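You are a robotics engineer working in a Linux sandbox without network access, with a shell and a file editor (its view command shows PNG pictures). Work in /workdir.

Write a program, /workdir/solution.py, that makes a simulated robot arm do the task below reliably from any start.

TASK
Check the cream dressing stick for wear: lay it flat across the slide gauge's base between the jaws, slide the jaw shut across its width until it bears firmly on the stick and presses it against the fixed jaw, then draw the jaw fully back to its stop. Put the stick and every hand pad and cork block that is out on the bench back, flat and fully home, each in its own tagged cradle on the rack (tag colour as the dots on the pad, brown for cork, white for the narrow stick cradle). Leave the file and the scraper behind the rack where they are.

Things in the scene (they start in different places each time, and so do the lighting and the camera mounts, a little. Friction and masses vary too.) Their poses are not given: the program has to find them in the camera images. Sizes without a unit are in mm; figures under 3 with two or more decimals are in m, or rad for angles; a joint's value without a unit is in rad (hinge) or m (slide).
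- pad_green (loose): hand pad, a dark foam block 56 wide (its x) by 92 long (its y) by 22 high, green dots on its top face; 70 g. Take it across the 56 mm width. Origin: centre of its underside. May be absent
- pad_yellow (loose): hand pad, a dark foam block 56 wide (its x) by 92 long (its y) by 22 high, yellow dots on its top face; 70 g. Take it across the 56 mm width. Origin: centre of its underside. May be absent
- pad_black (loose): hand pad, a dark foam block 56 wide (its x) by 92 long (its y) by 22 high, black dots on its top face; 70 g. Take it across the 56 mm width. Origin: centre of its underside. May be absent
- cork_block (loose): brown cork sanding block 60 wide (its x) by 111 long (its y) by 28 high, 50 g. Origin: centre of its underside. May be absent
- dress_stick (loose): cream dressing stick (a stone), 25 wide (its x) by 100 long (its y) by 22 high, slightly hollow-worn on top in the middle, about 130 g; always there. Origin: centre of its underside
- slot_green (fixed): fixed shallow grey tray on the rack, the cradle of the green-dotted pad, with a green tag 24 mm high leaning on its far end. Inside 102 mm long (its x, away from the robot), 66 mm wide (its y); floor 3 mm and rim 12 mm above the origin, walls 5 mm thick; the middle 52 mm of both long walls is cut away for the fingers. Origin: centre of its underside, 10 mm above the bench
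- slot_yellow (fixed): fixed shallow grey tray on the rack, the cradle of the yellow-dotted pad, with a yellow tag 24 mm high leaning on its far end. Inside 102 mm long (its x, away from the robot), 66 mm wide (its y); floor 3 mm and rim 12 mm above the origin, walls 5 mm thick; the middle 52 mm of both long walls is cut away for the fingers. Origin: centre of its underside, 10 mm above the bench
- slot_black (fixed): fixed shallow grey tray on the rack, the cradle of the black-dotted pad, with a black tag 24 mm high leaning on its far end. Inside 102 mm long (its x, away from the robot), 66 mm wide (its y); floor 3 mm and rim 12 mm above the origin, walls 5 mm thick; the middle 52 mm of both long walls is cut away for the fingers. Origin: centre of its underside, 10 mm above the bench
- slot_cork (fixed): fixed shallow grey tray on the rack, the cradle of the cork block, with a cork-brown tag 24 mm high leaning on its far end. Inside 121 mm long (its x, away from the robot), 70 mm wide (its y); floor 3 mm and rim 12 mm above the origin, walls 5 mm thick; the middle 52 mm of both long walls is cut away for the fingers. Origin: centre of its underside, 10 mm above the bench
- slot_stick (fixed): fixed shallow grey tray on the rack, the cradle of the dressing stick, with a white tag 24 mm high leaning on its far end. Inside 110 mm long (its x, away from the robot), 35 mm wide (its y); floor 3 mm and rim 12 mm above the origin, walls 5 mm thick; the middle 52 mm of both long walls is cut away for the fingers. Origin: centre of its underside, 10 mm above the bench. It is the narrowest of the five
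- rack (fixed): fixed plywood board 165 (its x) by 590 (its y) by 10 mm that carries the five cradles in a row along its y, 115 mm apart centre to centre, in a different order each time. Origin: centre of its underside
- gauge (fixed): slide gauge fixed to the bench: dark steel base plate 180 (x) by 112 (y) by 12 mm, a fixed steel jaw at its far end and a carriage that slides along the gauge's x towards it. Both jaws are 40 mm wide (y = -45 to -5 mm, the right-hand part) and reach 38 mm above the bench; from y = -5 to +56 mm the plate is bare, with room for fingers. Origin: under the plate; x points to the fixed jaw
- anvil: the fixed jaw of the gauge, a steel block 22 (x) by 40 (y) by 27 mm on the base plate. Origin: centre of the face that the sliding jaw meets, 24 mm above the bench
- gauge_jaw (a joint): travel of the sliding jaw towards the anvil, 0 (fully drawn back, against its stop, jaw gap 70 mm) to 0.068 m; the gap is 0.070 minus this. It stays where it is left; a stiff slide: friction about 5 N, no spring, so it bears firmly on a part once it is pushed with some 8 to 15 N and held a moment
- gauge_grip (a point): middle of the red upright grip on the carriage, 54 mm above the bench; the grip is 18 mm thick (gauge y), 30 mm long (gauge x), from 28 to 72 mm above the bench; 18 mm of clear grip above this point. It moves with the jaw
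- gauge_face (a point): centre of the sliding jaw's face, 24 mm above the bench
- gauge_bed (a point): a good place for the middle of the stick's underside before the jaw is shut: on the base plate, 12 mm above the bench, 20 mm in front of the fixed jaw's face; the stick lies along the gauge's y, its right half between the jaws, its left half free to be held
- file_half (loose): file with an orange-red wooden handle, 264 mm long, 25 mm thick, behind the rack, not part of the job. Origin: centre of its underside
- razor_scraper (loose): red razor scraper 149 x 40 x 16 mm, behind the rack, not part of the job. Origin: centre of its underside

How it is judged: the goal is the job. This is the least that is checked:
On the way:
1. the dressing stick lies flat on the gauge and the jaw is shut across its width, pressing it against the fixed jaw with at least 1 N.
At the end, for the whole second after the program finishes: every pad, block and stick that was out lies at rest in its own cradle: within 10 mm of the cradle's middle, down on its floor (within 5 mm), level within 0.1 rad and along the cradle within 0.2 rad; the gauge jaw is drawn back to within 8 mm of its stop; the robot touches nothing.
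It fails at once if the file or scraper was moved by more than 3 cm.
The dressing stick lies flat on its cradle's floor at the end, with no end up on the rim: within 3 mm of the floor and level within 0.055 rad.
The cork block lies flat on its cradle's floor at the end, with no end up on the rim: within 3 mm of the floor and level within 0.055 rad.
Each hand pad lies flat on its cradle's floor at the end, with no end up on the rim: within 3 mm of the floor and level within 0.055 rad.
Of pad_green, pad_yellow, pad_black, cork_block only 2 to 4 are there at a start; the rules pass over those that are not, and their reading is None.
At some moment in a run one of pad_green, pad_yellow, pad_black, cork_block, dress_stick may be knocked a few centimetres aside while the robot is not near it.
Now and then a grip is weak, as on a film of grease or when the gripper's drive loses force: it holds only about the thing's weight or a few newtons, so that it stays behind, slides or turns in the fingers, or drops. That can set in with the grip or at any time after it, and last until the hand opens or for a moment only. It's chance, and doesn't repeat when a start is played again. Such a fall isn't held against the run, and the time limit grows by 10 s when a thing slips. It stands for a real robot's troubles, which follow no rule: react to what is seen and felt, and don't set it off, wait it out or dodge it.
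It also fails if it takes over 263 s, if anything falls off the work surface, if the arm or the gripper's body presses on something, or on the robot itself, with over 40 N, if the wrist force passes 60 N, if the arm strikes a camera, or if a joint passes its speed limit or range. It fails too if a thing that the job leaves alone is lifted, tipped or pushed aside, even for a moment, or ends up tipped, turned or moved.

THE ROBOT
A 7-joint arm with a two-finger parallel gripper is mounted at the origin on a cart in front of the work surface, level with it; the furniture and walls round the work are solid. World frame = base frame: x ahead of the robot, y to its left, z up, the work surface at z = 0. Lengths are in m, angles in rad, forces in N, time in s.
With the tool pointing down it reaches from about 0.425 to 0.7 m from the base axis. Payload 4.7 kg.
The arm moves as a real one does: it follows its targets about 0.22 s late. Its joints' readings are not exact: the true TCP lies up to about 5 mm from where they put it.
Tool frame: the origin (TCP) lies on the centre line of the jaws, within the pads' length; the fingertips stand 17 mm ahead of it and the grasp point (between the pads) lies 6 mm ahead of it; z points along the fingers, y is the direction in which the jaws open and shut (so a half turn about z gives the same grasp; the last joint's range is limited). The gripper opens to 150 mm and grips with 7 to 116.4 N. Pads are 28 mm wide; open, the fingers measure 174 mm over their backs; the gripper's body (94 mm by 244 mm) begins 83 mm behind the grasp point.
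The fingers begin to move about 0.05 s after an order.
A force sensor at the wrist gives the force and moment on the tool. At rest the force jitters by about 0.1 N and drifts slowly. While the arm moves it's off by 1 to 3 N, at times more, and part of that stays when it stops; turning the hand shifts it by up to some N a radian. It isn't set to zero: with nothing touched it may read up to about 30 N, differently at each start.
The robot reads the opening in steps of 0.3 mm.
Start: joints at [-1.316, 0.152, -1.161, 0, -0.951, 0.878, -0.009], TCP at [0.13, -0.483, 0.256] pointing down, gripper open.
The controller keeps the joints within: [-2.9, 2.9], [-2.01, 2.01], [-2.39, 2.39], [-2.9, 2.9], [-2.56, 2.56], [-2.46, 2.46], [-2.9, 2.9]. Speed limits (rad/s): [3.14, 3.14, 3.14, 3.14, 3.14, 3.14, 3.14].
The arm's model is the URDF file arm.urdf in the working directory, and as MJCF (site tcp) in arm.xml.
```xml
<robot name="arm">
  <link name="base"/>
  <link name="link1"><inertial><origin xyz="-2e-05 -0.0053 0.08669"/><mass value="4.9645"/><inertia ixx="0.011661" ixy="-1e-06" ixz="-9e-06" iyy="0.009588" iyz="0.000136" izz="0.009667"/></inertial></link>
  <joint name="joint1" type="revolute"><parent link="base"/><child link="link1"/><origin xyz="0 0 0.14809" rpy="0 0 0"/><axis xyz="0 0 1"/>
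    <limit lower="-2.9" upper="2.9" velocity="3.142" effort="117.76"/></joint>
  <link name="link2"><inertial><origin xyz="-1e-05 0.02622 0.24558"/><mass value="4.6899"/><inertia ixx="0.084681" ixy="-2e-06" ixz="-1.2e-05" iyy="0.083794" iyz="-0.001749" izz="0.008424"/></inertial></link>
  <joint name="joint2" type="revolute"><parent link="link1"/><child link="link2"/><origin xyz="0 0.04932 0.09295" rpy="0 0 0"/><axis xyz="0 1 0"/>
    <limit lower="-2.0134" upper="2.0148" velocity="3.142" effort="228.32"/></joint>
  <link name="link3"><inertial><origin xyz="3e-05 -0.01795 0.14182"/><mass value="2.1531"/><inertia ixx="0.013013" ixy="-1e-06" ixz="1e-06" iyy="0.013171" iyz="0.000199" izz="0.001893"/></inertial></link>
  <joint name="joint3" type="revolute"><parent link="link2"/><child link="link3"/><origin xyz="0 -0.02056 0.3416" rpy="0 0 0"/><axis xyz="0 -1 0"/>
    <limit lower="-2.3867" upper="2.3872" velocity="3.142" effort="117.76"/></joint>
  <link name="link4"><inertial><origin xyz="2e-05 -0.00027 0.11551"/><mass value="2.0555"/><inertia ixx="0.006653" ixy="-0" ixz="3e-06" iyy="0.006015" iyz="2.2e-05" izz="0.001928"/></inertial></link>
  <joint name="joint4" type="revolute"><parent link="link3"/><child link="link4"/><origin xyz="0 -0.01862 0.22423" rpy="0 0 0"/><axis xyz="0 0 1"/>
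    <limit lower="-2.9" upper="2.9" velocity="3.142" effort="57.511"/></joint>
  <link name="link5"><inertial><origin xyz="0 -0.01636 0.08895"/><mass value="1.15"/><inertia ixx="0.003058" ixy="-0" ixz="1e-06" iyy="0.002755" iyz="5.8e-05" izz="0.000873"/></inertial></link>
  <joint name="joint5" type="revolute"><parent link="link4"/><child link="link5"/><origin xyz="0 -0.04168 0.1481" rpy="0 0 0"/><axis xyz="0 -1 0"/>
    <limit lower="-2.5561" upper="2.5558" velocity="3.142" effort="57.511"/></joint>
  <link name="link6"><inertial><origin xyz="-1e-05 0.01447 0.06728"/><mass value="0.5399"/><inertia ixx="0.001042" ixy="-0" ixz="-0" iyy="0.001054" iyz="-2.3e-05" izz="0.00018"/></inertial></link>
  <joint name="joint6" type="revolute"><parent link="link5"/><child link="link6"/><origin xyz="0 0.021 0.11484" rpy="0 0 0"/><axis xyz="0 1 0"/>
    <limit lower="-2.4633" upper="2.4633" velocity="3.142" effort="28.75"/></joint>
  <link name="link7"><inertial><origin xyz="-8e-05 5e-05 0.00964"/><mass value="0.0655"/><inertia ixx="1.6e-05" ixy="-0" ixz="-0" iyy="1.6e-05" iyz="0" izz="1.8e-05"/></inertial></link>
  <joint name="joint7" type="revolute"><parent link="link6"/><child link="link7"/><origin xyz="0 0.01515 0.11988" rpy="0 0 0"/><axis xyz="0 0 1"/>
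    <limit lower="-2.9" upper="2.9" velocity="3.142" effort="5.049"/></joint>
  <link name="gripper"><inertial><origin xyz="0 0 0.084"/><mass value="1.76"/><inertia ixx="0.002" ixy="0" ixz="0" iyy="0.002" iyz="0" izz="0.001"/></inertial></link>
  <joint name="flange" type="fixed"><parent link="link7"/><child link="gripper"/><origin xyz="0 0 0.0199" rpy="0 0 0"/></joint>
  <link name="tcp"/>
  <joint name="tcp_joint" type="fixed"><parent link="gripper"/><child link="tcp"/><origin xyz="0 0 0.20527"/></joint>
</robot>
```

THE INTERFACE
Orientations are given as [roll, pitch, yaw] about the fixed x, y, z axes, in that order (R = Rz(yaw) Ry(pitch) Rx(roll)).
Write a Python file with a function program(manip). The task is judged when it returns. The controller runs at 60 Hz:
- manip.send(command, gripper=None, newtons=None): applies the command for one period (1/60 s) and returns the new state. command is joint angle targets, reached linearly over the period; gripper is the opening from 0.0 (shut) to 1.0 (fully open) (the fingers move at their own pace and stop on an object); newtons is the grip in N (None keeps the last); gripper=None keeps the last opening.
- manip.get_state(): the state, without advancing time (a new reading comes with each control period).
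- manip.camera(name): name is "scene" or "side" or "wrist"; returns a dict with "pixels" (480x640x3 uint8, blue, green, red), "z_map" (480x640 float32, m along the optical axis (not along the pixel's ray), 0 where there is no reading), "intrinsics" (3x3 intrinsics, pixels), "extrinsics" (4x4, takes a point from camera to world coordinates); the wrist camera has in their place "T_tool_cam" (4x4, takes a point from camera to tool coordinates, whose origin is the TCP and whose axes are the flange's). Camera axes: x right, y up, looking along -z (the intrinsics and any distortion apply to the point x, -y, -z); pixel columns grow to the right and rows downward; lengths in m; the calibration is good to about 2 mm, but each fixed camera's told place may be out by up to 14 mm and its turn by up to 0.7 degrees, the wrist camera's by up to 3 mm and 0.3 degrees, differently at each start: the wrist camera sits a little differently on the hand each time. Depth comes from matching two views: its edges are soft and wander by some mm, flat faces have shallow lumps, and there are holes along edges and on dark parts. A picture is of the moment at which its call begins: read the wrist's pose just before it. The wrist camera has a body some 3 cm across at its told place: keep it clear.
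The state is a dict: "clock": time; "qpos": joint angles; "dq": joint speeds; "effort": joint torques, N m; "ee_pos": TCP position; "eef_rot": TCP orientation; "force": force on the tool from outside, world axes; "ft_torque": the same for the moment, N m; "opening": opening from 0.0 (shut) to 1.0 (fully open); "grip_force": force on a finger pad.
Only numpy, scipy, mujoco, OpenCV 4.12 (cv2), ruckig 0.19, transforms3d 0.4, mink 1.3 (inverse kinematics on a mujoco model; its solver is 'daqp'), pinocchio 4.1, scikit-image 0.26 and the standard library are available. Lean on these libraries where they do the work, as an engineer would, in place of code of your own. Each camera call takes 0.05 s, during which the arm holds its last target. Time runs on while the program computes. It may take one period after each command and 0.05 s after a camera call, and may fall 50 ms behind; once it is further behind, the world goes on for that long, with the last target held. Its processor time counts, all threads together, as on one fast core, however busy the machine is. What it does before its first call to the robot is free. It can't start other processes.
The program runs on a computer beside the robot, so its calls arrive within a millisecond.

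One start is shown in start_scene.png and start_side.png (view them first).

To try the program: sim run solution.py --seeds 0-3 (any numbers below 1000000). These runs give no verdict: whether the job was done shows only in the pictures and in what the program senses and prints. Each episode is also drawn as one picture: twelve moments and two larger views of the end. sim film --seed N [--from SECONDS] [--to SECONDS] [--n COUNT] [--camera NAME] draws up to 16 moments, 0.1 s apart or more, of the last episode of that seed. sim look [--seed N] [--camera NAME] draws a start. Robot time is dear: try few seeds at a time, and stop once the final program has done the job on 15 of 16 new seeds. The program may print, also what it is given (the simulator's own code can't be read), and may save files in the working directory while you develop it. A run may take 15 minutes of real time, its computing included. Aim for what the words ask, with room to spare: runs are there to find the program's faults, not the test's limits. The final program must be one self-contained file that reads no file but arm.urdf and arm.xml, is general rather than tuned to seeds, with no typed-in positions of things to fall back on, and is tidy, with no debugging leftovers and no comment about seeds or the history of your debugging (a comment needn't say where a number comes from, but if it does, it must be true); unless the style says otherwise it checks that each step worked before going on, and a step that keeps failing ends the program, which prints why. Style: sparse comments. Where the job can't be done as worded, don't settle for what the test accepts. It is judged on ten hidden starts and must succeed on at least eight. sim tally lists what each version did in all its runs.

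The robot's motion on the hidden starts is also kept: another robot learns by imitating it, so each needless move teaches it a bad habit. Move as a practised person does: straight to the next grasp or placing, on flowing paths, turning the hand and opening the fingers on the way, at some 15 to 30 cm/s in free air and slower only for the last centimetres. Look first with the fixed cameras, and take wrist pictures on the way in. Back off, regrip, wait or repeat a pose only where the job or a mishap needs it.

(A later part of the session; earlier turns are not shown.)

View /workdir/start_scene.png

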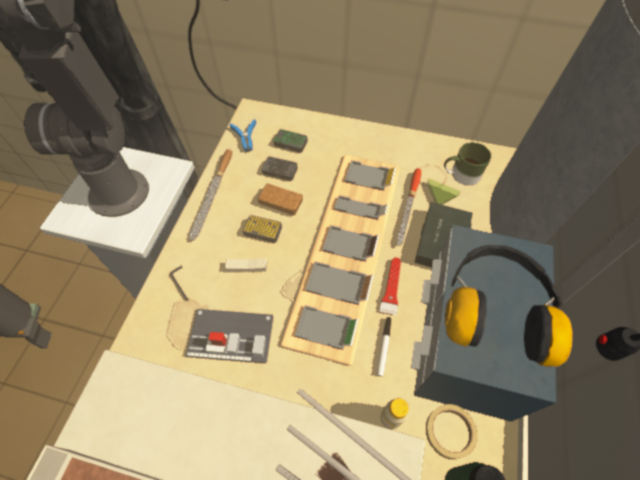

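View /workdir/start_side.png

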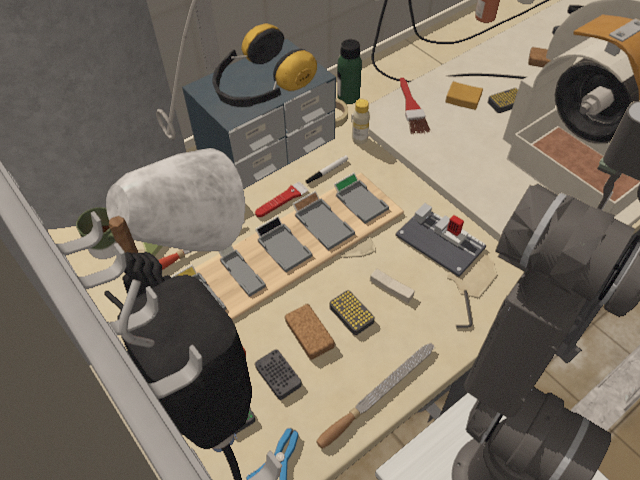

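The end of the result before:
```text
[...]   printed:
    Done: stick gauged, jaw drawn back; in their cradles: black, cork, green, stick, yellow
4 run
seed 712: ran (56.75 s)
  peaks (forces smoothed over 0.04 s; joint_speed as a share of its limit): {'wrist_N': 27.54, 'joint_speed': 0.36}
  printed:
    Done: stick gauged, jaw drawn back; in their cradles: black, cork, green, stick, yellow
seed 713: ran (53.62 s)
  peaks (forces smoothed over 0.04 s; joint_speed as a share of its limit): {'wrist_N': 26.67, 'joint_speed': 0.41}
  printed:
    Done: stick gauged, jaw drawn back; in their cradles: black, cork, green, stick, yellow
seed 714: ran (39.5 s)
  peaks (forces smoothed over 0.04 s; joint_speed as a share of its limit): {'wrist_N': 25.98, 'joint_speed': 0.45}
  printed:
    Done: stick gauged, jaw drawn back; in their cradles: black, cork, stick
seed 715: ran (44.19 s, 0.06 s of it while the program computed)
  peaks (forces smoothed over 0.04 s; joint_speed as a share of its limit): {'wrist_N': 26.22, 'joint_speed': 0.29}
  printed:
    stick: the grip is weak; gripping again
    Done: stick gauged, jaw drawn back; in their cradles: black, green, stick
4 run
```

View /workdir/data/w.png

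```bash
cd /workdir && sim film --seed 708 --from 4 --to 19 --n 16 --camera scene; sim tally | tail -30
```

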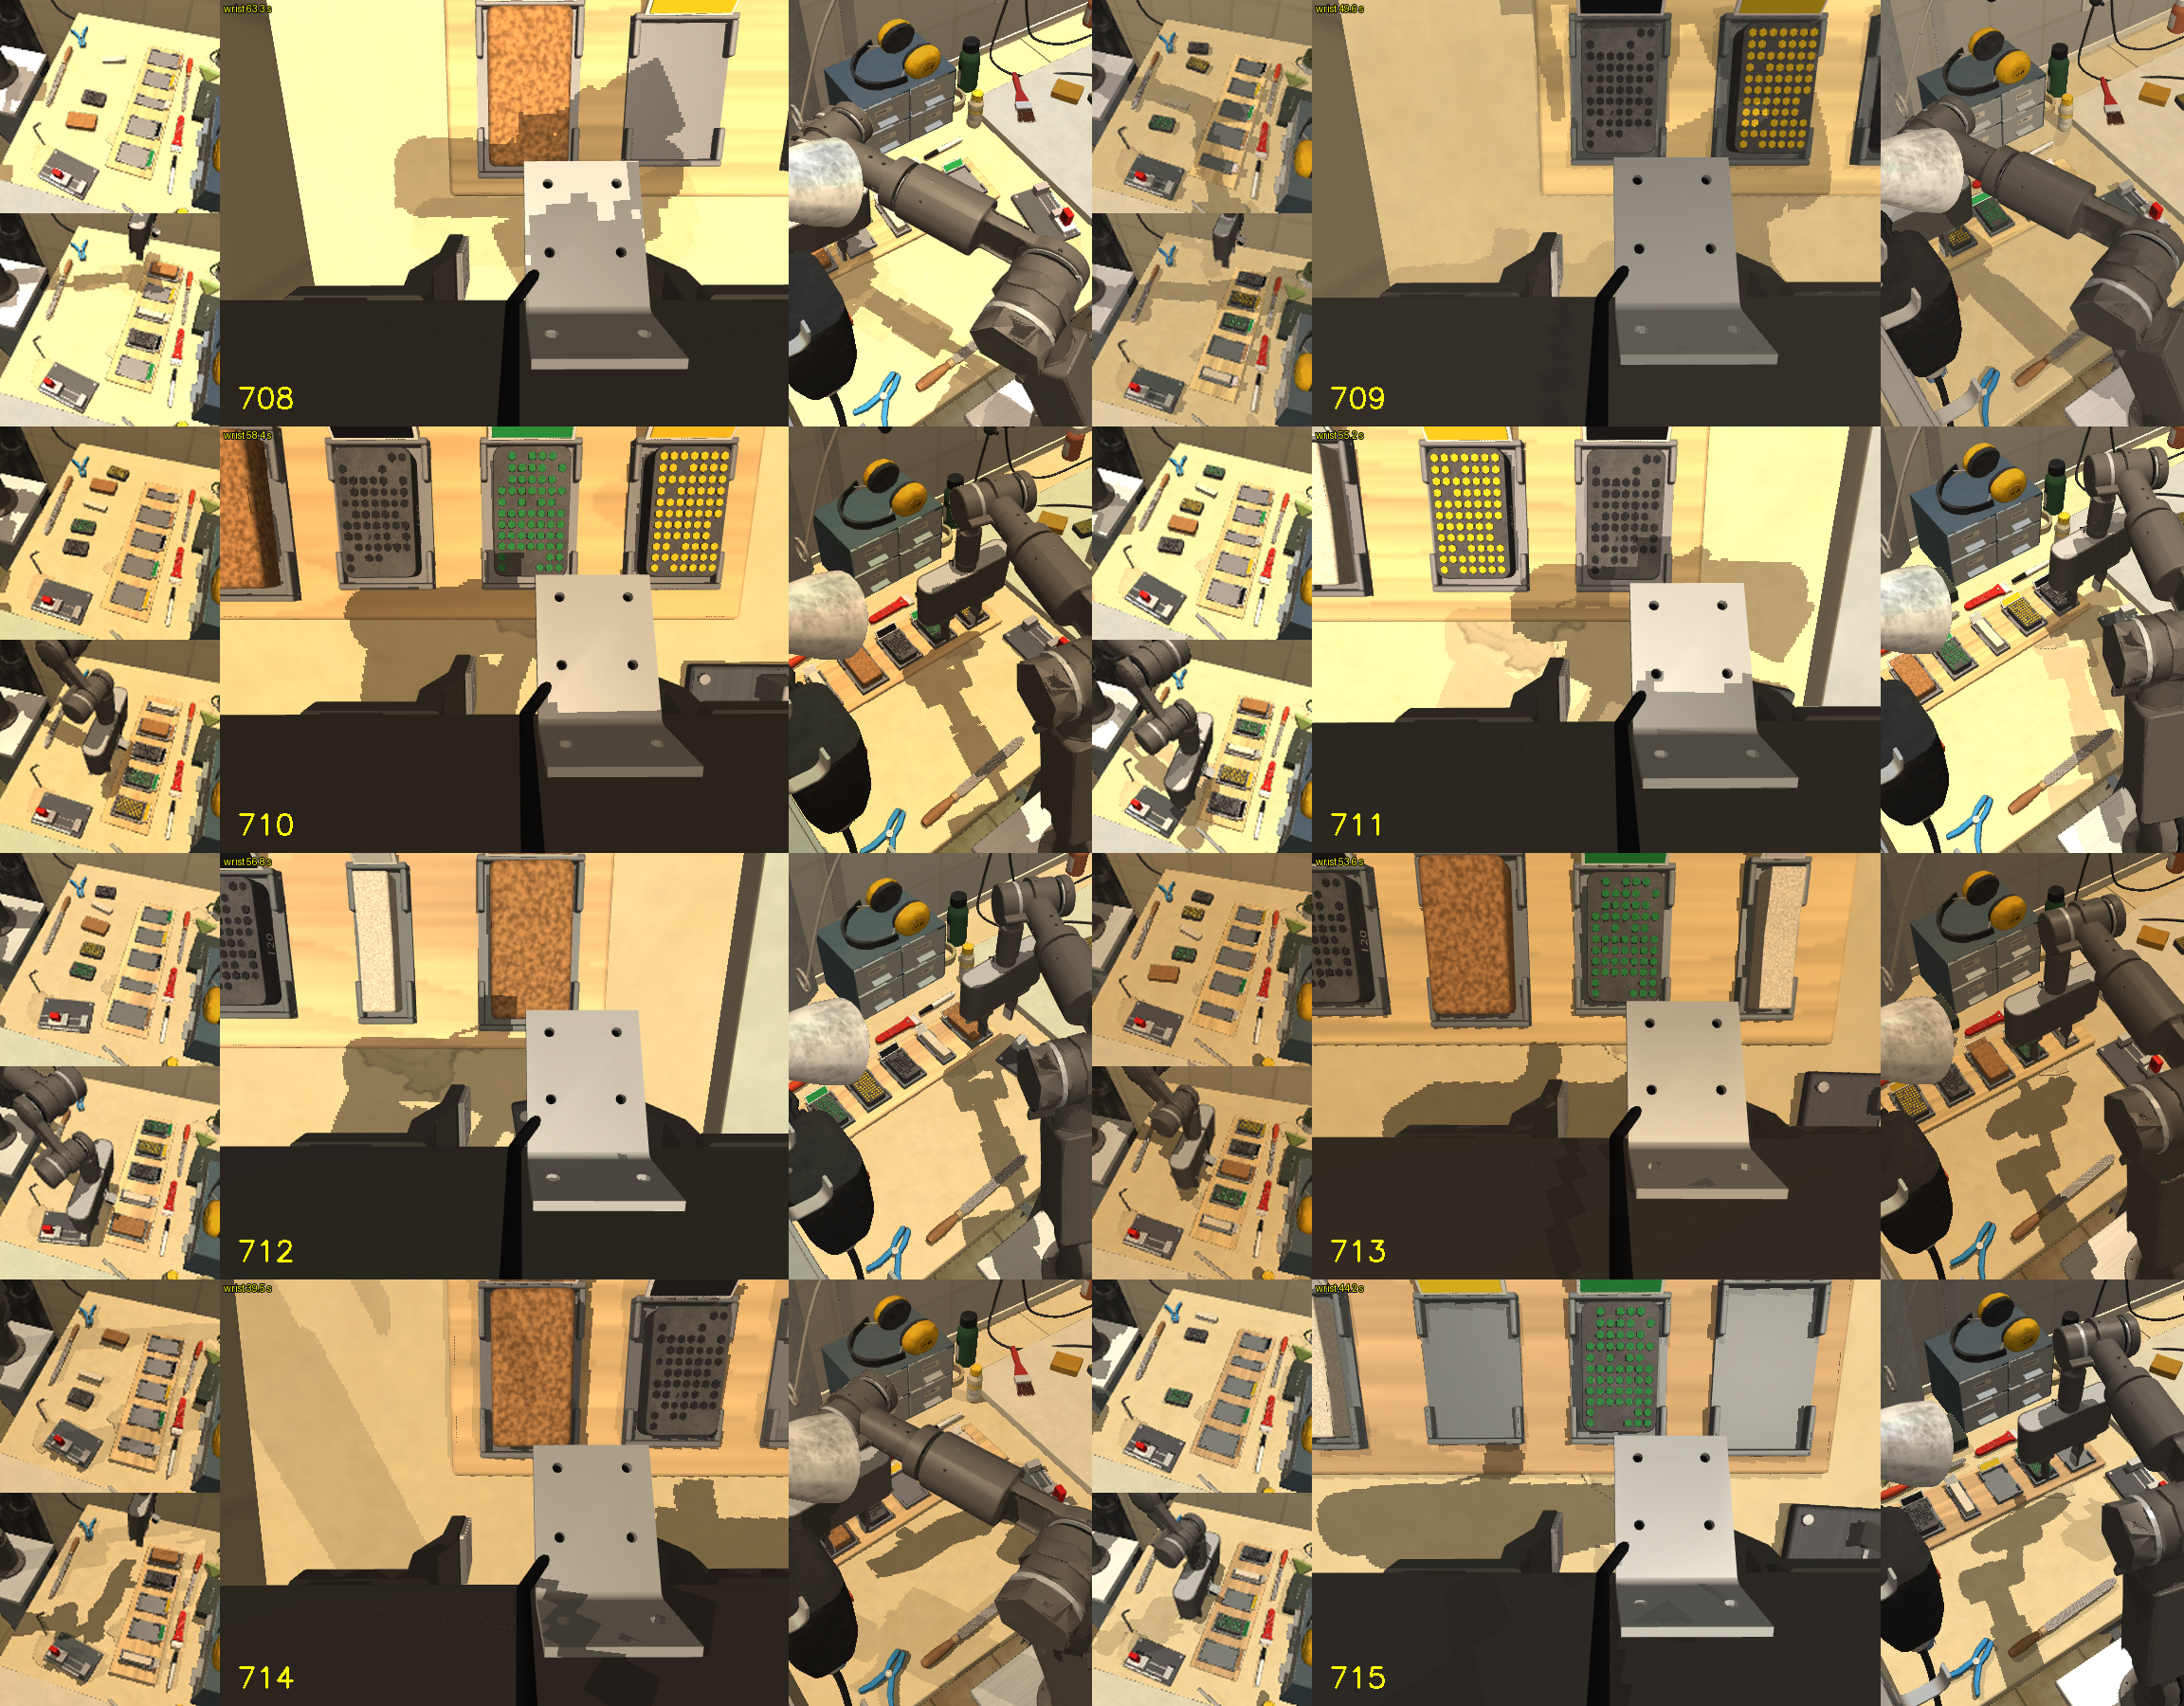

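```text
picture: /workdir/pics/part_8_708.png
versions 1-5: 15 runs
version 6, dev/dbg.py: 3 runs, on seeds 3,7,9; peak wrist force 33 N, highest fall 54 mm, largest shift of a thing to be left alone 0 mm
version 7, dev/dbg.py: 4 runs, on seeds 3-5,7; peak wrist force 28 N, highest fall 57 mm, largest shift of a thing to be left alone 0 mm
version 8, dev/dbg.py: 1 runs, on seeds 9; peak wrist force 5 N, highest fall 0 mm, largest shift of a thing to be left alone 0 mm
version 9, dev/dbg.py: 1 runs, on seeds 9; peak wrist force 10 N, highest fall 1 mm, largest shift of a thing to be left alone 0 mm
version 10, dev/dbg.py: 4 runs, on seeds 100-103; peak wrist force 29 N, highest fall 0 mm, largest shift of a thing to be left alone 0 mm
version 11, solution.py: 8 runs, on seeds 200-207; peak wrist force 29 N, highest fall 0 mm, largest shift of a thing to be left alone 0 mm
version 12, dev/dbg.py: 1 runs, on seeds 205; peak wrist force 5 N, highest fall 0 mm, largest shift of a thing to be left alone 0 mm
version 13, solution.py: 8 runs, on seeds 300-307; peak wrist force 30 N, highest fall 0 mm, largest shift of a thing to be left alone 0 mm
version 14, solution.py: 8 runs, on seeds 400-407; peak wrist force 30 N, highest fall 0 mm, largest shift of a thing to be left alone 0 mm
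version 15, solution.py: 9 runs, on seeds 407,500-507; peak wrist force 30 N, highest fall 0 mm, largest shift of a thing to be left alone 0 mm
version 16, dev/cap.py: 32 runs, on seeds 507,600-630; peak wrist force 4 N, highest fall 0 mm, largest shift of a thing to be left alone 0 mm
version 17, solution.py as it stands: 16 runs, on seeds 700-715; peak wrist force 28 N, highest fall 1 mm, largest shift of a thing to be left alone 0 mm
```

View /workdir/pics/part_8_708.png

```bash
cd /workdir && sim film --seed 708 --from 31 --to 50 --n 16 --camera scene; sim film --seed 704 --from 2 --to 47 --n 16 --camera scene; sim film --seed 700 --from 6 --to 13.5 --n 16 --camera scene; grep -n "awkward\|did not go down\|turned or slid\|grip is weak" solution.py
```

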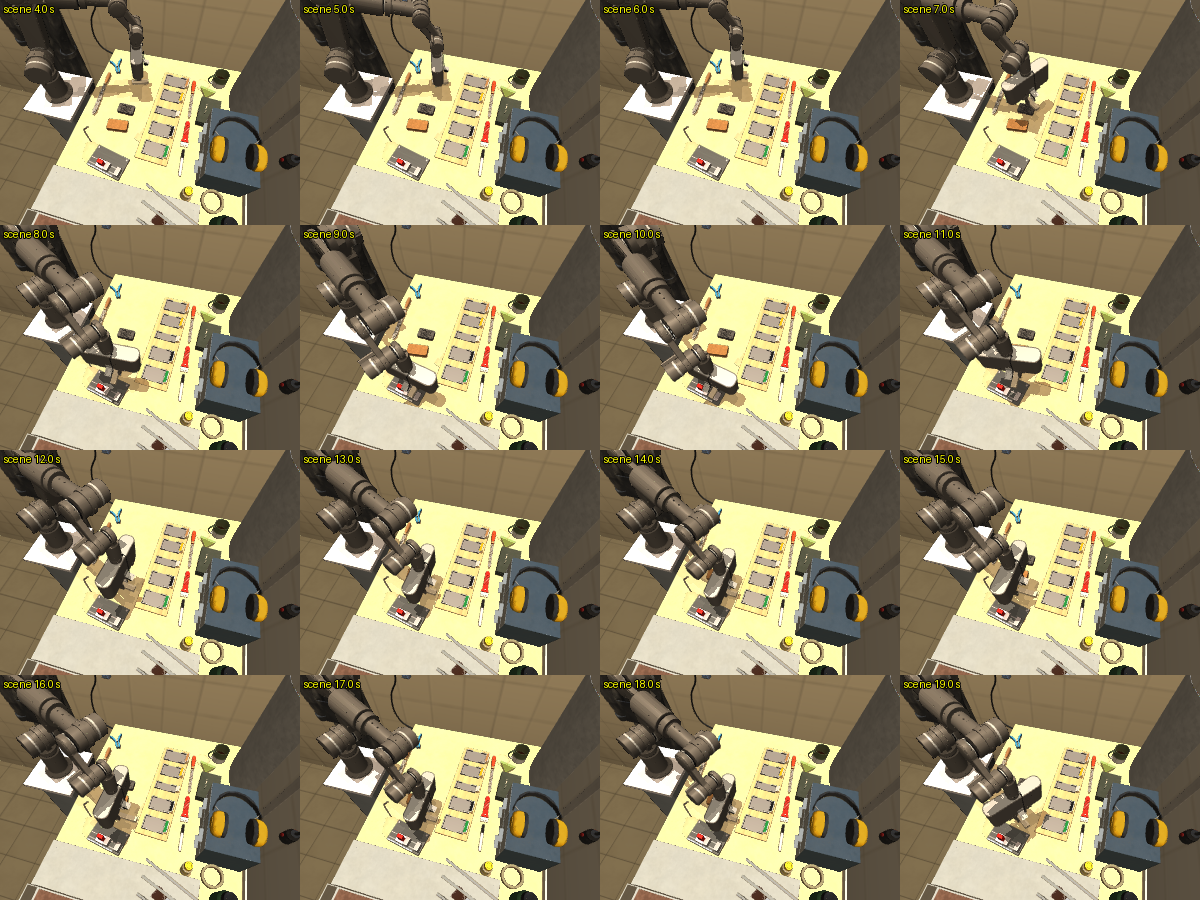

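```text
picture: /workdir/pics/part_9_708.png
picture: /workdir/pics/part_10_704.png
picture: /workdir/pics/part_11_700.png
866:            raise Mishap("it turned or slid in the fingers")
1052:            print(f"{name}: the grip is weak; gripping again")
1063:            raise Mishap("it lies awkwardly and must be laid down in the open first")
1137:            raise Mishap("it did not go down between the jaws")
1216:                print("gauge: the hold on its grip is weak; gripping again")
1228:            raise Mishap("it did not go down into its cradle")
```

View /workdir/pics/part_9_708.png

View /workdir/pics/part_10_704.png

```bash
cd /workdir && sed -n 825,1310p solution.py
```

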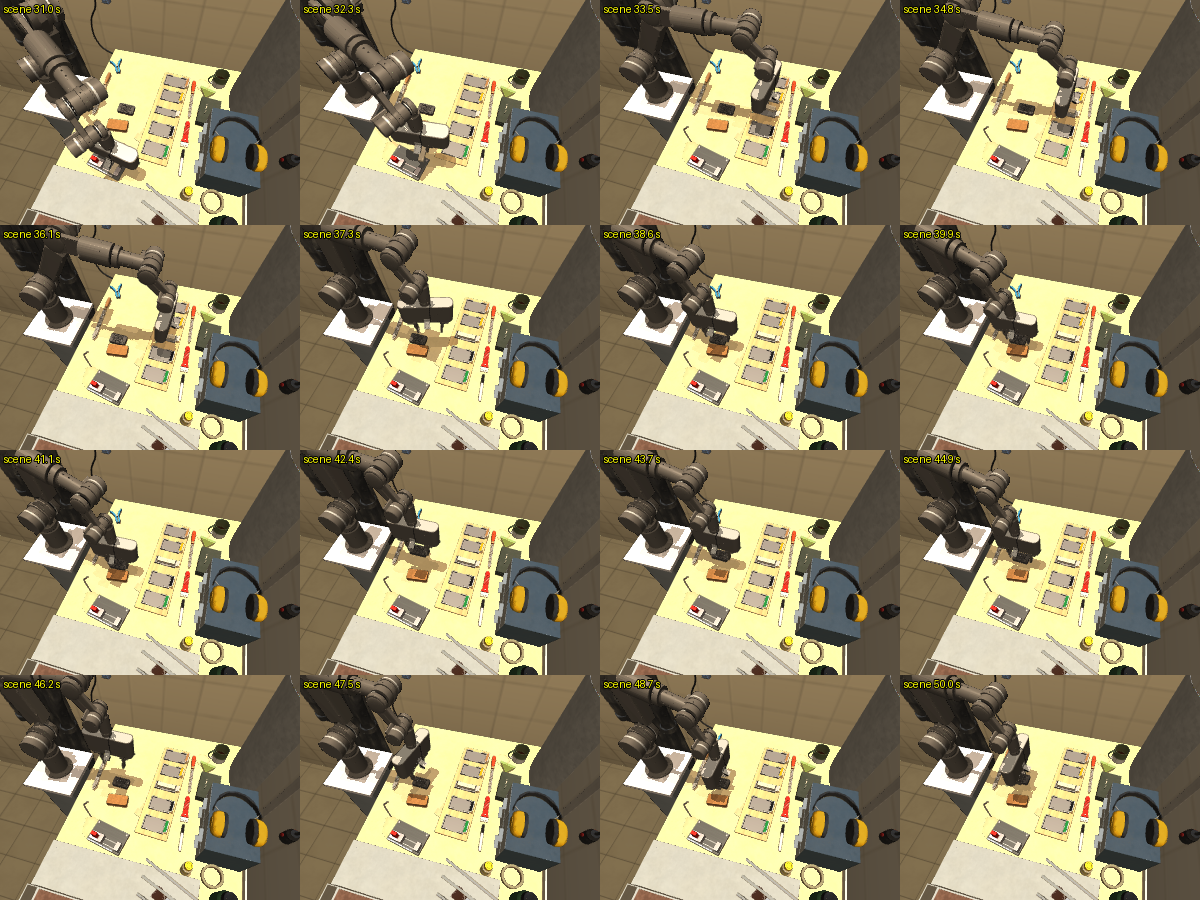

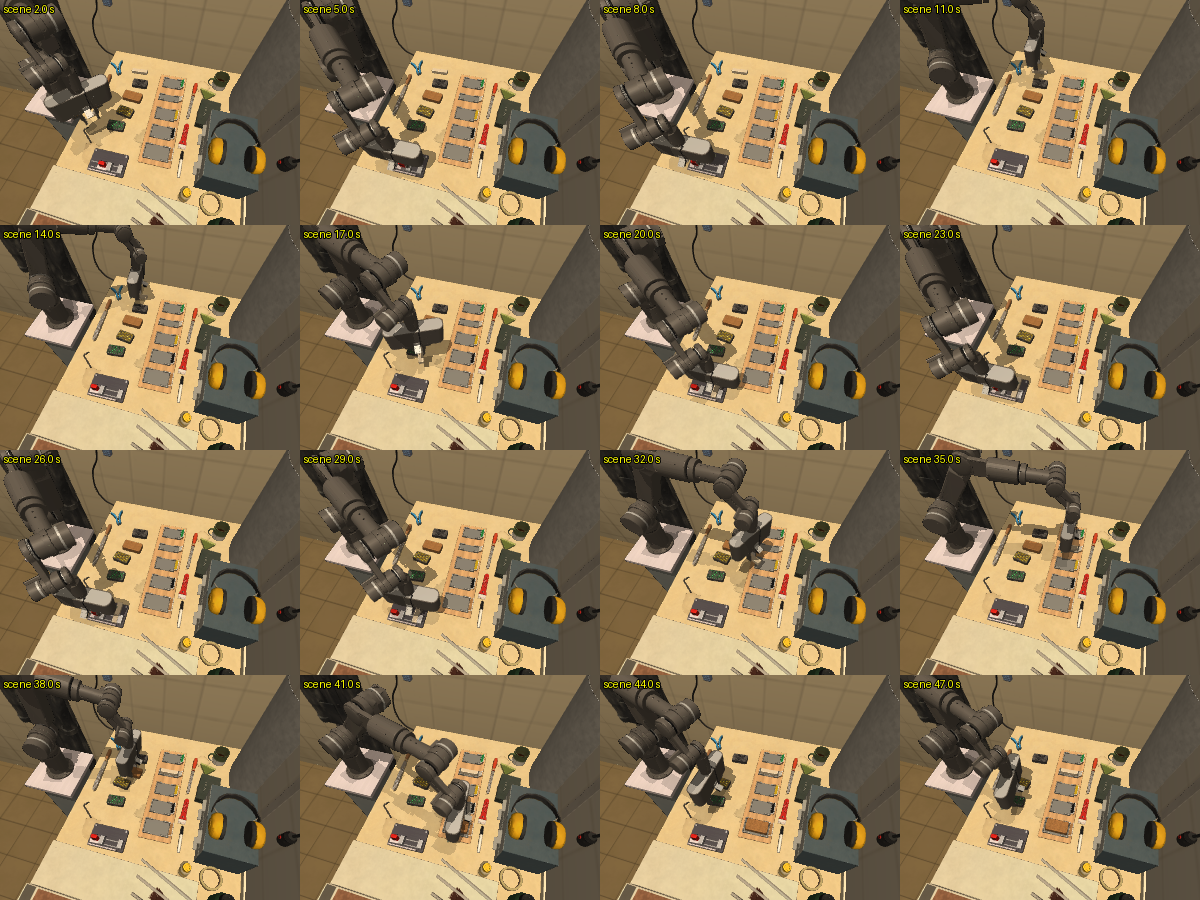

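```text
    def read_gauge(self, view):
        pose, support = view.fit(self.gauge, [(0.005, sides(PLATE)), (0.026, sides(ANVIL))], 0.028)
        if min(support) < 0.04:
            return False
        self.gauge = pose
        carriage, support = view.fit(shifted(pose, self.face),
                                     [(0.033, sides(JAW)), (0.058, sides(GRIP))], 0.012, (1, 0, 0))
        if support[0] < 0.015:
            return False
        self.face, self.gap_measured = local(pose, carriage)[0], True
        return True

    def read_thing(self, view, name):
        """Measure a thing; if it has strayed or leans, take the nearby lump of its size."""
        seen = view.measure(name, self.things[name])
        if not seen or seen.tilt >= STEEP:
            plan = Plan(view)
            for _, size, lump in plan.blobs(self.loose(plan, 0.0, self.others(name))):
                if (abs(size - SIZE[name][:2]).max() < 0.015
                        and distance(lump.pose, self.things[name].pose) < 0.12):
                    seen = view.measure(name, lump)
                    if not seen or seen.tilt >= STEEP:
                        seen = Sighting(lump.pose, lump.top, STEEP)
        if seen:
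            self.things[name] = seen
            if seen.rolled is not None:
                self.rolled = seen.rolled
        return seen

    def read_hand(self, view, name):
        """Check how the thing sits in the fingers, and allow for a slide along them."""
        arm, grasp, (length, width, _) = self.arm, self.grasp, SIZE[name]
        top = arm.state["ee_pos"][2] - view.bench + self.things[name].top - grasp.z
        end = length / 2 + grasp.offset
        nose = (0.022, end - 0.004, 0.004 - width / 2, width / 2 - 0.004, top)
        window = view.window(arm.pose, nose, 0.01)
        points, valid = view.points[window], view.valid[window]
        points = points[valid & ~fringed(valid & (points[..., 2] > top + 0.03))]
        crossing = view.eye + (points - view.eye) * (view.eye[2] - top) / (view.eye[2] - points[:, 2:])
        off = abs(points[inside(local(arm.pose, crossing), nose), 2] - top) > 0.006
        if len(off) > 100 and off.mean() > 0.6:
            raise Mishap("it turned or slid in the fingers")
        box = (end - length, end, -width / 2, width / 2, top)
        pose, support = view.fit(arm.pose, [(top - 0.014, sides(box)[1:])], 0.02, (1, 0, 0))
        slide = local(arm.pose, pose)[0]
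        if support[0] > 0.008 and abs(slide) > 0.0025:
            grasp.offset += slide
            if abs(grasp.offset) > 0.0105 or name == "stick" and abs(slide) > 0.004:
                raise Mishap("it slid along the fingers")

    def check_home(self):
        name, self.unchecked = self.unchecked, None
        view = self.arm.view()
        self.read_rack(view, name)
        seen = self.read_thing(view, name)
        if not (seen and self.is_home(name)):
            self.current = name
            self.home.discard(name)
            raise Mishap("it does not lie flat in its cradle")

    def is_home(self, name):
        thing, cradle = self.things[name], self.cradle(name)
        return (distance(thing.pose, cradle) < 0.009 and thing.tilt < 0.05 and not thing.rolled
                and abs(fold(thing.pose[2] - cradle[2])) < 0.15
                and abs(thing.top - CRADLE_FLOOR - SIZE[name][2]) < 0.0035)

    # Planning

    def obstacles(self, name):
        """Points (x, y, top) on everything that the fingers must miss."""
        boxes = [(self.rack, (*BOARD[:4], CRADLE_FLOOR)), (self.gauge, PLATE)]
        boxes += [(self.cradle(other), wall) for other in SIZE for wall in cradle_walls(other)]
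        points = [self.clutter + (*self.bias(self.scene), 0)]
        for pose, box in boxes + self.uprights() + self.others(name):
            xy = top_points(*box[:4]) @ rot(pose[2]).T + pose[:2]
            points.append(np.column_stack([xy, np.full(len(xy), box[4])]))
        return np.vstack(points)

    def plan_grasp(self, name, view=None):
        """The best grasp with room for the fingers and the hand, or None."""
        thing, (length, width, height) = self.things[name], SIZE[name]
        stick = name == "stick"
        middle = thing.pose.copy()
        middle[2] = fold(middle[2], self.gauge[2] - PI / 4 if stick else self.rack[2])
        if stick and self.laid:
            middle[:2] -= 0.002 * rot(self.gauge[2])[:, 0]  # closing eases it off the fixed jaw
        level = thing.tilt < 0.13
        top = self.underside(name) + height
        deepest = max(top - BITE - 0.005 * (not level), 0.005)
        points = self.obstacles(name)
        points = points[abs(points[:, :2] - middle[:2]).max(1) < 0.1]
        if view:
            points = np.vstack([points, view.tops_near(thing.pose, (*footprint(name)[:4], top))])
        wall = self.wall + self.bias(self.scene)[1]
        options = [(0.0, offset, level) for offset in ([STICK_OFFSET] if stick else [0, 0.007, -0.007])]
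        options += [(0.0, offset, False) for offset in (0.0, -0.01, 0.02, -0.02)]
        options += [(fold(middle[2] + PI / 2, -PI / 4) - middle[2], 0.0, False),
                    (0.0, 0.035, False), (0.0, -0.035, False)]
        for turn, offset, usable in options:
            pose, span = shifted(middle, -offset, 0, turn), length if turn else width
            hand = (HAND_SPAN * abs(np.cos(pose[2])) + HAND_DEPTH * abs(np.sin(pose[2]))) / 2
            if pose[1] + hand > wall - 0.002:
                continue
            x, y = abs(local(pose, points)).T
            beside = (x < FINGER_WIDTH / 2 + 0.002) & (y > span / 2)
            for tips in np.arange(deepest, top - (0.007 if level else 0.011), 0.002):
                room = np.min(y[beside & (points[:, 2] > tips - 0.0015)], initial=1.0)
                room -= span / 2 + FINGER_THICK
                if room > (0.005 if level else 0.011):
                    return Grasp(pose, tips + FINGERTIP, span, span + 2 * min(room * 0.6, 0.010),
                                 offset, usable)
        return None

    def free_spot(self, name):
        """The nearest place on the bench with room all round."""
        spots = np.mgrid[NEAREST:FARTHEST:0.01, -0.4:0.4:0.01].reshape(2, -1).T
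        spots = spots[(spots[:, 0] > INNER_REACH) & (local(self.rack, spots)[:, 0] < BOARD[0])
                      & (spots[:, 1] < self.wall - HAND_SPAN / 2 - 0.025)]
        room = cKDTree(self.obstacles(name)[:, :2]).query(spots, distance_upper_bound=0.08)[0]
        way = np.linalg.norm(spots - self.arm.pose[:2], axis=1)
        return spots[np.argmax(30 * np.minimum(room, 0.075) - way)]

    def next_thing(self):
        """The first of the shortest round, but things astray on the rack before all others."""
        def cost(order):
            stops = [self.arm.pose] + [self.cradle(name) for name in order]
            return rank[order[0]] + sum(distance(stop, self.things[name].pose)
                                        for stop, name in zip(stops, order))

        rank = {}
        for name in self.things.keys() - self.home:
            grasp = self.plan_grasp(name)
            rank[name] = (9 if not grasp else 3 * (not grasp.usable)) \
                - 5 * inside(local(self.rack, self.things[name].pose), BOARD, 0.04)
        return min(permutations(sorted(rank)), key=cost)[0]

    def headroom(self, goal):
        """How high the lowest thing that moves must pass on the way to goal."""
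        way = np.linspace(self.arm.pose[:2], goal[:2], 40)
        grip = shifted(self.gauge, self.face + GRIP[1], GRIP[3])
        tops = [TAG_TOP] + [thing.top for thing in self.things.values()]
        if np.linalg.norm(way - grip[:2], axis=1).min() < 0.11:
            tops.append(GRIP[4])
        return max(tops) + 0.012

    # Steps

    def travel(self, goal, cruise, hover, tolerance, ready=lambda: True):
        """Fly with an empty hand, checking the last placing on the way out."""
        arm = self.arm
        start = arm.pose
        cruise = max(cruise, self.headroom(goal) + FINGERTIP)
        clear = arm.lift.now[0] + BITE + 0.008 if arm.z < cruise - 0.015 else 0.0
        for _ in arm.fly(goal, cruise, hover, clear, tolerance, ready):
            if self.unchecked and (distance(arm.pose, start) > 0.085 or arm.path.left < 0):
                self.check_home()
            yield

    def set_out(self):
        """Start towards the stick, and measure the gauge in passing."""
        arm, nearest = self.arm, np.inf
        stick = self.things["stick"].pose
        arm.fingers = SIZE["stick"][1] + 0.02
        goal = np.array([*stick[:2], fold(stick[2], self.gauge[2] - PI / 4)])
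        for _ in arm.fly(goal, CRUISE, CRUISE):
            nearest = min(nearest, distance(arm.pose, self.gauge))
            if distance(arm.pose, self.gauge) > nearest and nearest < 0.25:
                break
        self.read_gauge(arm.view())
        for thing in self.things.values():
            thing.pose[:2] += self.bias(self.scene)

    def reach_for(self, name):
        """Fly to just above a thing, measuring it on the way in."""
        def planned(view=None):
            grasp = self.plan_grasp(name, view)
            if not grasp:
                raise Mishap("there is no room for the fingers")
            return grasp

        arm, grasp, seen = self.arm, planned(), None
        hover = max(self.things[name].top + 0.008, SIZE["cork"][2] + 0.005) + FINGERTIP
        # The camera's bracket hides what is under the hand and to its right.
        looks = [0.031 - grasp.width / 2, 0.056 - grasp.width / 2]

        def viewpoint():
            return shifted(grasp.pose, 0, -max(looks[0] + 0.004, 0))

        def ready():
            return seen and distance(arm.pose, grasp.pose) < 0.3 * (grasp.opening - grasp.width)

        for _ in self.travel(viewpoint(), hover + 0.05, hover, 0.006, ready):
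            if arm.z > hover + 0.02:
                arm.fingers = grasp.opening
            if seen:
                continue
            ahead, left = local(arm.pose, grasp.pose)
            in_view = -0.025 < ahead < 0.07 and looks[0] < left < 0.085 and arm.z > hover + 0.02
            if in_view or distance(arm.pose, viewpoint()) < 0.004:
                view = arm.view()
                seen = self.read_thing(view, name)
                looks.pop(0)
                if not seen:
                    if not looks:
                        raise Mishap("it is not where it was")
                    self.survey(self.scene)
                grasp = planned(view if seen else None)
                arm.aim(grasp.pose if seen else viewpoint())
        arm.fingers = grasp.opening
        return grasp, hover

    def pick(self, name):
        arm = self.arm
        grasp, hover = self.reach_for(name)
        self.grasp = grasp
        for _ in range(3):
            if arm.descend(hover, grasp.z) and arm.z - FINGERTIP > self.things[name].top - 0.007:
                raise Mishap("a finger landed on something")
            if arm.close():
                if not -0.005 < arm.opening - grasp.width < 0.009:
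                    raise Mishap("the fingers did not close on its sides")
                grasp.z = arm.z
                grasp.usable &= abs(arm.opening - grasp.width) < 0.002
                arm.aim_z(grasp.z + TAG_TOP + 0.012)
                arm.until(lambda: not arm.firm or arm.z > grasp.z + 0.001, 0.4)
                if arm.firm:
                    break
            print(f"{name}: the grip is weak; gripping again")
            arm.aim_z(grasp.z, CREEP)
            arm.open(grasp.opening)
        else:
            raise Mishap("the grip stays weak")
        arm.held = arm.opening
        if name == "stick":
            self.laid, self.rolling_place = False, None
            self.rolled |= arm.opening < grasp.width - 0.002
            grasp.usable &= not self.rolled
        if not grasp.usable:
            raise Mishap("it lies awkwardly and must be laid down in the open first")

    def carry(self, name, target, read, floor, edge):
        """Carry the held thing to target() and lower it; returns how far short it stopped."""
        arm, grasp = self.arm, self.grasp
        hang = grasp.z - self.underside(name)
        hover = edge + 0.007 + hang
        points = self.obstacles(name)
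        around = points[inside(local(self.things[name].pose, points), footprint(name), 0.035), 2]
        clear = max(grasp.z + 0.022, around.max(initial=0.0) + hang + 0.005)
        looks, sure = [0.075, 0.045, 0.02], False
        goal = shifted(target(), -grasp.offset)
        for _ in arm.fly(goal, self.headroom(goal) + hang, hover, clear):
            if not sure and looks and distance(arm.pose, goal) < looks[0]:
                looks.pop(0)
                view = arm.view()
                self.read_hand(view, name)
                sure = read(view)
                arm.aim(shifted(target(), -grasp.offset))
        if not sure:
            raise Mishap("the place for it could not be made out")
        arm.descend(hover, floor + hang, feel=True)
        return arm.z - floor - hang

    def let_go(self, name, floor):
        arm, grasp = self.arm, self.grasp
        turn = PI / 2 if grasp.width > SIZE[name][1] else 0.0
        self.things[name] = Sighting(shifted(arm.pose, grasp.offset, 0, turn), floor + SIZE[name][2])
        self.grasp = None
        arm.open(grasp.width + 0.018)

    def set_down(self, name):
        arm = self.arm
        spot, crosswise = self.free_spot(name), name == "stick" and self.rolled
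        yaw = self.rack[2] - PI / 2 * (crosswise != (self.grasp.width > SIZE[name][1]))
        goal = shifted(np.array([*spot, yaw]), -self.grasp.offset)
        hang = self.grasp.z - self.underside(name)
        cruise = self.headroom(goal) + hang + 0.03  # it may hang lower than it was taken
        for _ in arm.fly(goal, cruise, hang + 0.05, cruise, 0.006):
            pass
        arm.descend(hang + 0.05, hang, feel=True)
        self.let_go(name, 0.0)
        self.rolling_place = spot if crosswise else None

    def roll_stick(self):
        """Take the crosswise stick by its ends and lean the hand until it tips onto its next face."""
        arm, (length, width, _) = self.arm, SIZE["stick"]
        pose = self.things["stick"].pose
        pose[2] = fold(pose[2], self.rack[2] + PI / 2)
        goal, hover = shifted(pose, yaw=-PI / 2), width + 0.03
        arm.fingers = length + 0.016
        arm.aim_lean(ROLL_FROM)
        for _ in arm.fly(goal, CRUISE, hover, ready=arm.has_leant):
            pass
        arm.descend(hover, width)
        if arm.close() and abs(arm.opening - length) < 0.005:
            goal[:2] = self.rolling_place
            arm.aim_lean(ROLL_TO)
            for _ in arm.fly(goal, hover, hover - 0.015, hover, ready=arm.has_leant):
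                pass
            arm.descend(hover - 0.015, width - 0.003, feel=True)
        arm.open(length + 0.016)
        arm.aim_z(CRUISE)
        arm.until(lambda: arm.z > hover - 0.015, 2)

    def lay_stick(self):
        def bed():
            return shifted(self.gauge, ANVIL[0] - min(0.019, self.gap / 2), STICK_ON_BED, -PI / 2)

        def read(view):
            return self.read_gauge(view) and self.gap > 0.031

        self.pick("stick")
        if self.carry("stick", bed, read, PLATE[4], ANVIL[4]) > 0.008:
            raise Mishap("it did not go down between the jaws")
        self.let_go("stick", PLATE[4])
        self.laid = True

    def is_laid(self):
        stick = self.things["stick"]
        x, y = local(self.gauge, stick.pose)
        return (self.face < x < ANVIL[0] and abs(y - STICK_ON_BED) < 0.012
                and abs(fold(stick.pose[2] - self.gauge[2] - PI / 2)) < 0.2
                and abs(stick.top - PLATE[4] - SIZE["stick"][2]) < 0.004)

    def slide_jaw(self, face, force, dwell, slack):
        """Slide the held jaw until it bears with force, its face at about the given x."""
        arm, grip = self.arm, GRIP[1] - GRIP[0]
        lead = self.face - local(self.gauge, arm.pose)[0]
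        sense = 1 if face > ANVIL[0] - FULL_GAP else -1
        way = np.array([*rot(self.gauge[2])[:, 0] * sense, 0.0])
        travel = sense * (face - lead - local(self.gauge, arm.path.now)[0]) + ARM_GIVE
        arm.aim(arm.path.now + way * travel, 0.07)
        feeling, borne, felt = False, 0.0, np.zeros(3)
        for _ in arm.ticks(8):
            self.face = local(self.gauge, arm.pose)[0] + lead
            if not arm.firm or abs(arm.opening - grip) > 0.004:
                return False
            felt += 0.4 * (arm.state["force"] - slack - felt)
            push, beyond = -felt @ way, sense * (self.face - face)
            arm.lift.reset(arm.lift.now + 0.0006 * felt[2] * DT)  # do not lean on the slide
            if push > 24:
                arm.halt()
            feeling = feeling or arm.path.left < 0.1 or push > 24
            if feeling:
                rate = np.clip(0.0016 * (force + 2 - push), -0.02, 0.015)
                arm.path.reset(arm.path.now + way * rate * DT)
                borne = borne + DT if push > force - 0.5 * (borne > 0) else 0.0
                if borne > dwell and beyond > -0.005:
                    return True
                if borne > 1.5 or beyond > 0.009:
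                    break
        raise Mishap("the jaw did not come to bear where it should")

    def check_wear(self, slack):
        """Press the stick, if that is due, and draw the jaw back. False if the hold gave way."""
        width = SIZE["stick"][1]
        if self.laid and not self.pressed:
            if not self.slide_jaw(ANVIL[0] - width, PRESS_FORCE, 0.5, slack):
                return False
            self.pressed, self.face = True, ANVIL[0] - width
            y = local(self.gauge, self.things["stick"].pose)[1]
            self.things["stick"].pose = shifted(self.gauge, ANVIL[0] - width / 2, y, -PI / 2)
        if not self.slide_jaw(ANVIL[0] - FULL_GAP, STOP_FORCE, 0.1, slack):
            return False
        self.face, self.drawn_back = ANVIL[0] - FULL_GAP, self.pressed
        return True

    def work_gauge(self):
        def handle():
            return shifted(self.gauge, self.face + (GRIP[0] + GRIP[1]) / 2,
                           (GRIP[2] + GRIP[3]) / 2, -PI / 2)

        arm, opening = self.arm, GRIP[1] - GRIP[0] + 0.018
        hover = GRIP[4] + FINGERTIP + 0.006
        looked = False
        for _ in arm.fly(handle(), hover + 0.012, hover, hover - 0.012, 0.003):
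            if arm.z > hover - 0.02:
                arm.fingers = opening
            if not looked and distance(arm.pose, handle()) < 0.018:
                looked, view = True, arm.view()
                self.read_gauge(view)
                due = self.laid and not self.pressed
                if due and not (self.read_thing(view, "stick") and self.is_laid()):
                    raise Mishap("it does not lie flat between the jaws")
                arm.aim(handle())
        if arm.descend(hover, GRIP[4] - 0.020 + FINGERTIP):
            raise Mishap("a finger landed on the gauge's grip")
        slack = arm.rest_force
        for _ in range(3):
            try:
                if arm.close() and self.check_wear(slack):
                    return
                print("gauge: the hold on its grip is weak; gripping again")
            finally:
                arm.halt()
                arm.until(lambda: np.linalg.norm(arm.state["force"] - slack) < 4, 0.25)
                arm.open(opening)
        raise Mishap("the hold on the gauge's grip stays weak")

    def stow(self, name):
        self.pick(name)
        short = self.carry(name, lambda: self.cradle(name), lambda view: self.read_rack(view, name),
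                           CRADLE_FLOOR, CRADLE_RIM)
        if short > 0.013:
            raise Mishap("it did not go down into its cradle")
        self.let_go(name, CRADLE_FLOOR)
        self.home.add(name)
        self.unchecked = name
        out = self.things.keys() - self.home
        if out and out - self.survey(self.scene):
            self.survey(self.side)

    def withdraw(self):
        for _ in self.travel(shifted(self.arm.path.now, -0.10), CRUISE + 0.03, CRUISE + 0.03, 0.01):
            pass
        self.survey(self.scene)

    def recover(self, name):
        """Free the hand, and find the thing again from where the cameras can see it."""
        arm = self.arm
        if arm.held:
            self.set_down(name)
        elif self.grasp:
            self.things[name].pose[:2] = shifted(arm.pose, self.grasp.offset)[:2]
            self.things[name].pose[2] += arm.pose[2] - self.grasp.pose[2]
            arm.fingers, self.grasp = self.grasp.opening, None
        arm.aim_lean(0.0)
        beside, farther = (0.045, 0.06, 0.13), [(0.07, -0.13, 0.14), (-0.02, 0.16, 0.14)]
        ahead, left, z = beside
        for _ in range(6):
            last = np.array([*self.things[name].pose[:2], arm.pose[2]])
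            goal = shifted(last, -ahead, -left)
            goal[1] = min(goal[1], self.wall - HAND_SPAN / 2 - 0.04)
            radius = np.hypot(*goal[:2])
            goal[:2] *= np.clip(radius, INNER_REACH - 0.03, OUTER_REACH) / radius
            for _ in self.travel(goal, z, z, 0.01, arm.has_leant):
                pass
            view = arm.view()
            if (name in self.survey(self.scene, 0.35) and self.read_thing(view, name)
                    or name in self.survey(self.side, 0.35) and self.read_thing(view, name)
                    or self.read_thing(view, name)):
                self.laid = self.is_laid()
                if self.drawn_back and self.read_rack(view, name) and self.is_home(name):
                    self.home.add(name)
                return
            moved = distance(last, self.things[name].pose) > 0.015
            if not (moved or farther):
                break
            ahead, left, z = beside if moved else farther.pop(0)
        raise Failure(f"{name}: it is nowhere to be seen")

    def advance(self):
        """Do the next step; False once there is none."""
        if self.rolled:
            self.current = "stick"
            self.home.discard("stick")
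            if self.rolling_place is None:
                self.pick("stick")
            else:
                self.roll_stick()
            raise Mishap("it had rolled over; looking which face is up now")
        if not self.drawn_back:
            if self.laid or self.pressed or self.gap_measured and self.gap < 0.033:
                self.work_gauge()
            else:
                self.lay_stick()
        elif self.home != set(self.things):
            if self.current in self.home:
                self.current = self.next_thing()
            self.stow(self.current)
        elif self.unchecked:
            self.withdraw()
        else:
            return False
        return True

    def run(self):
        mishaps, lost = Counter(), False
        self.set_out()
        while True:
            try:
                if lost:
                    self.recover(self.current)
                    lost = False
                if not self.advance():
                    return
            except Mishap as mishap:
```

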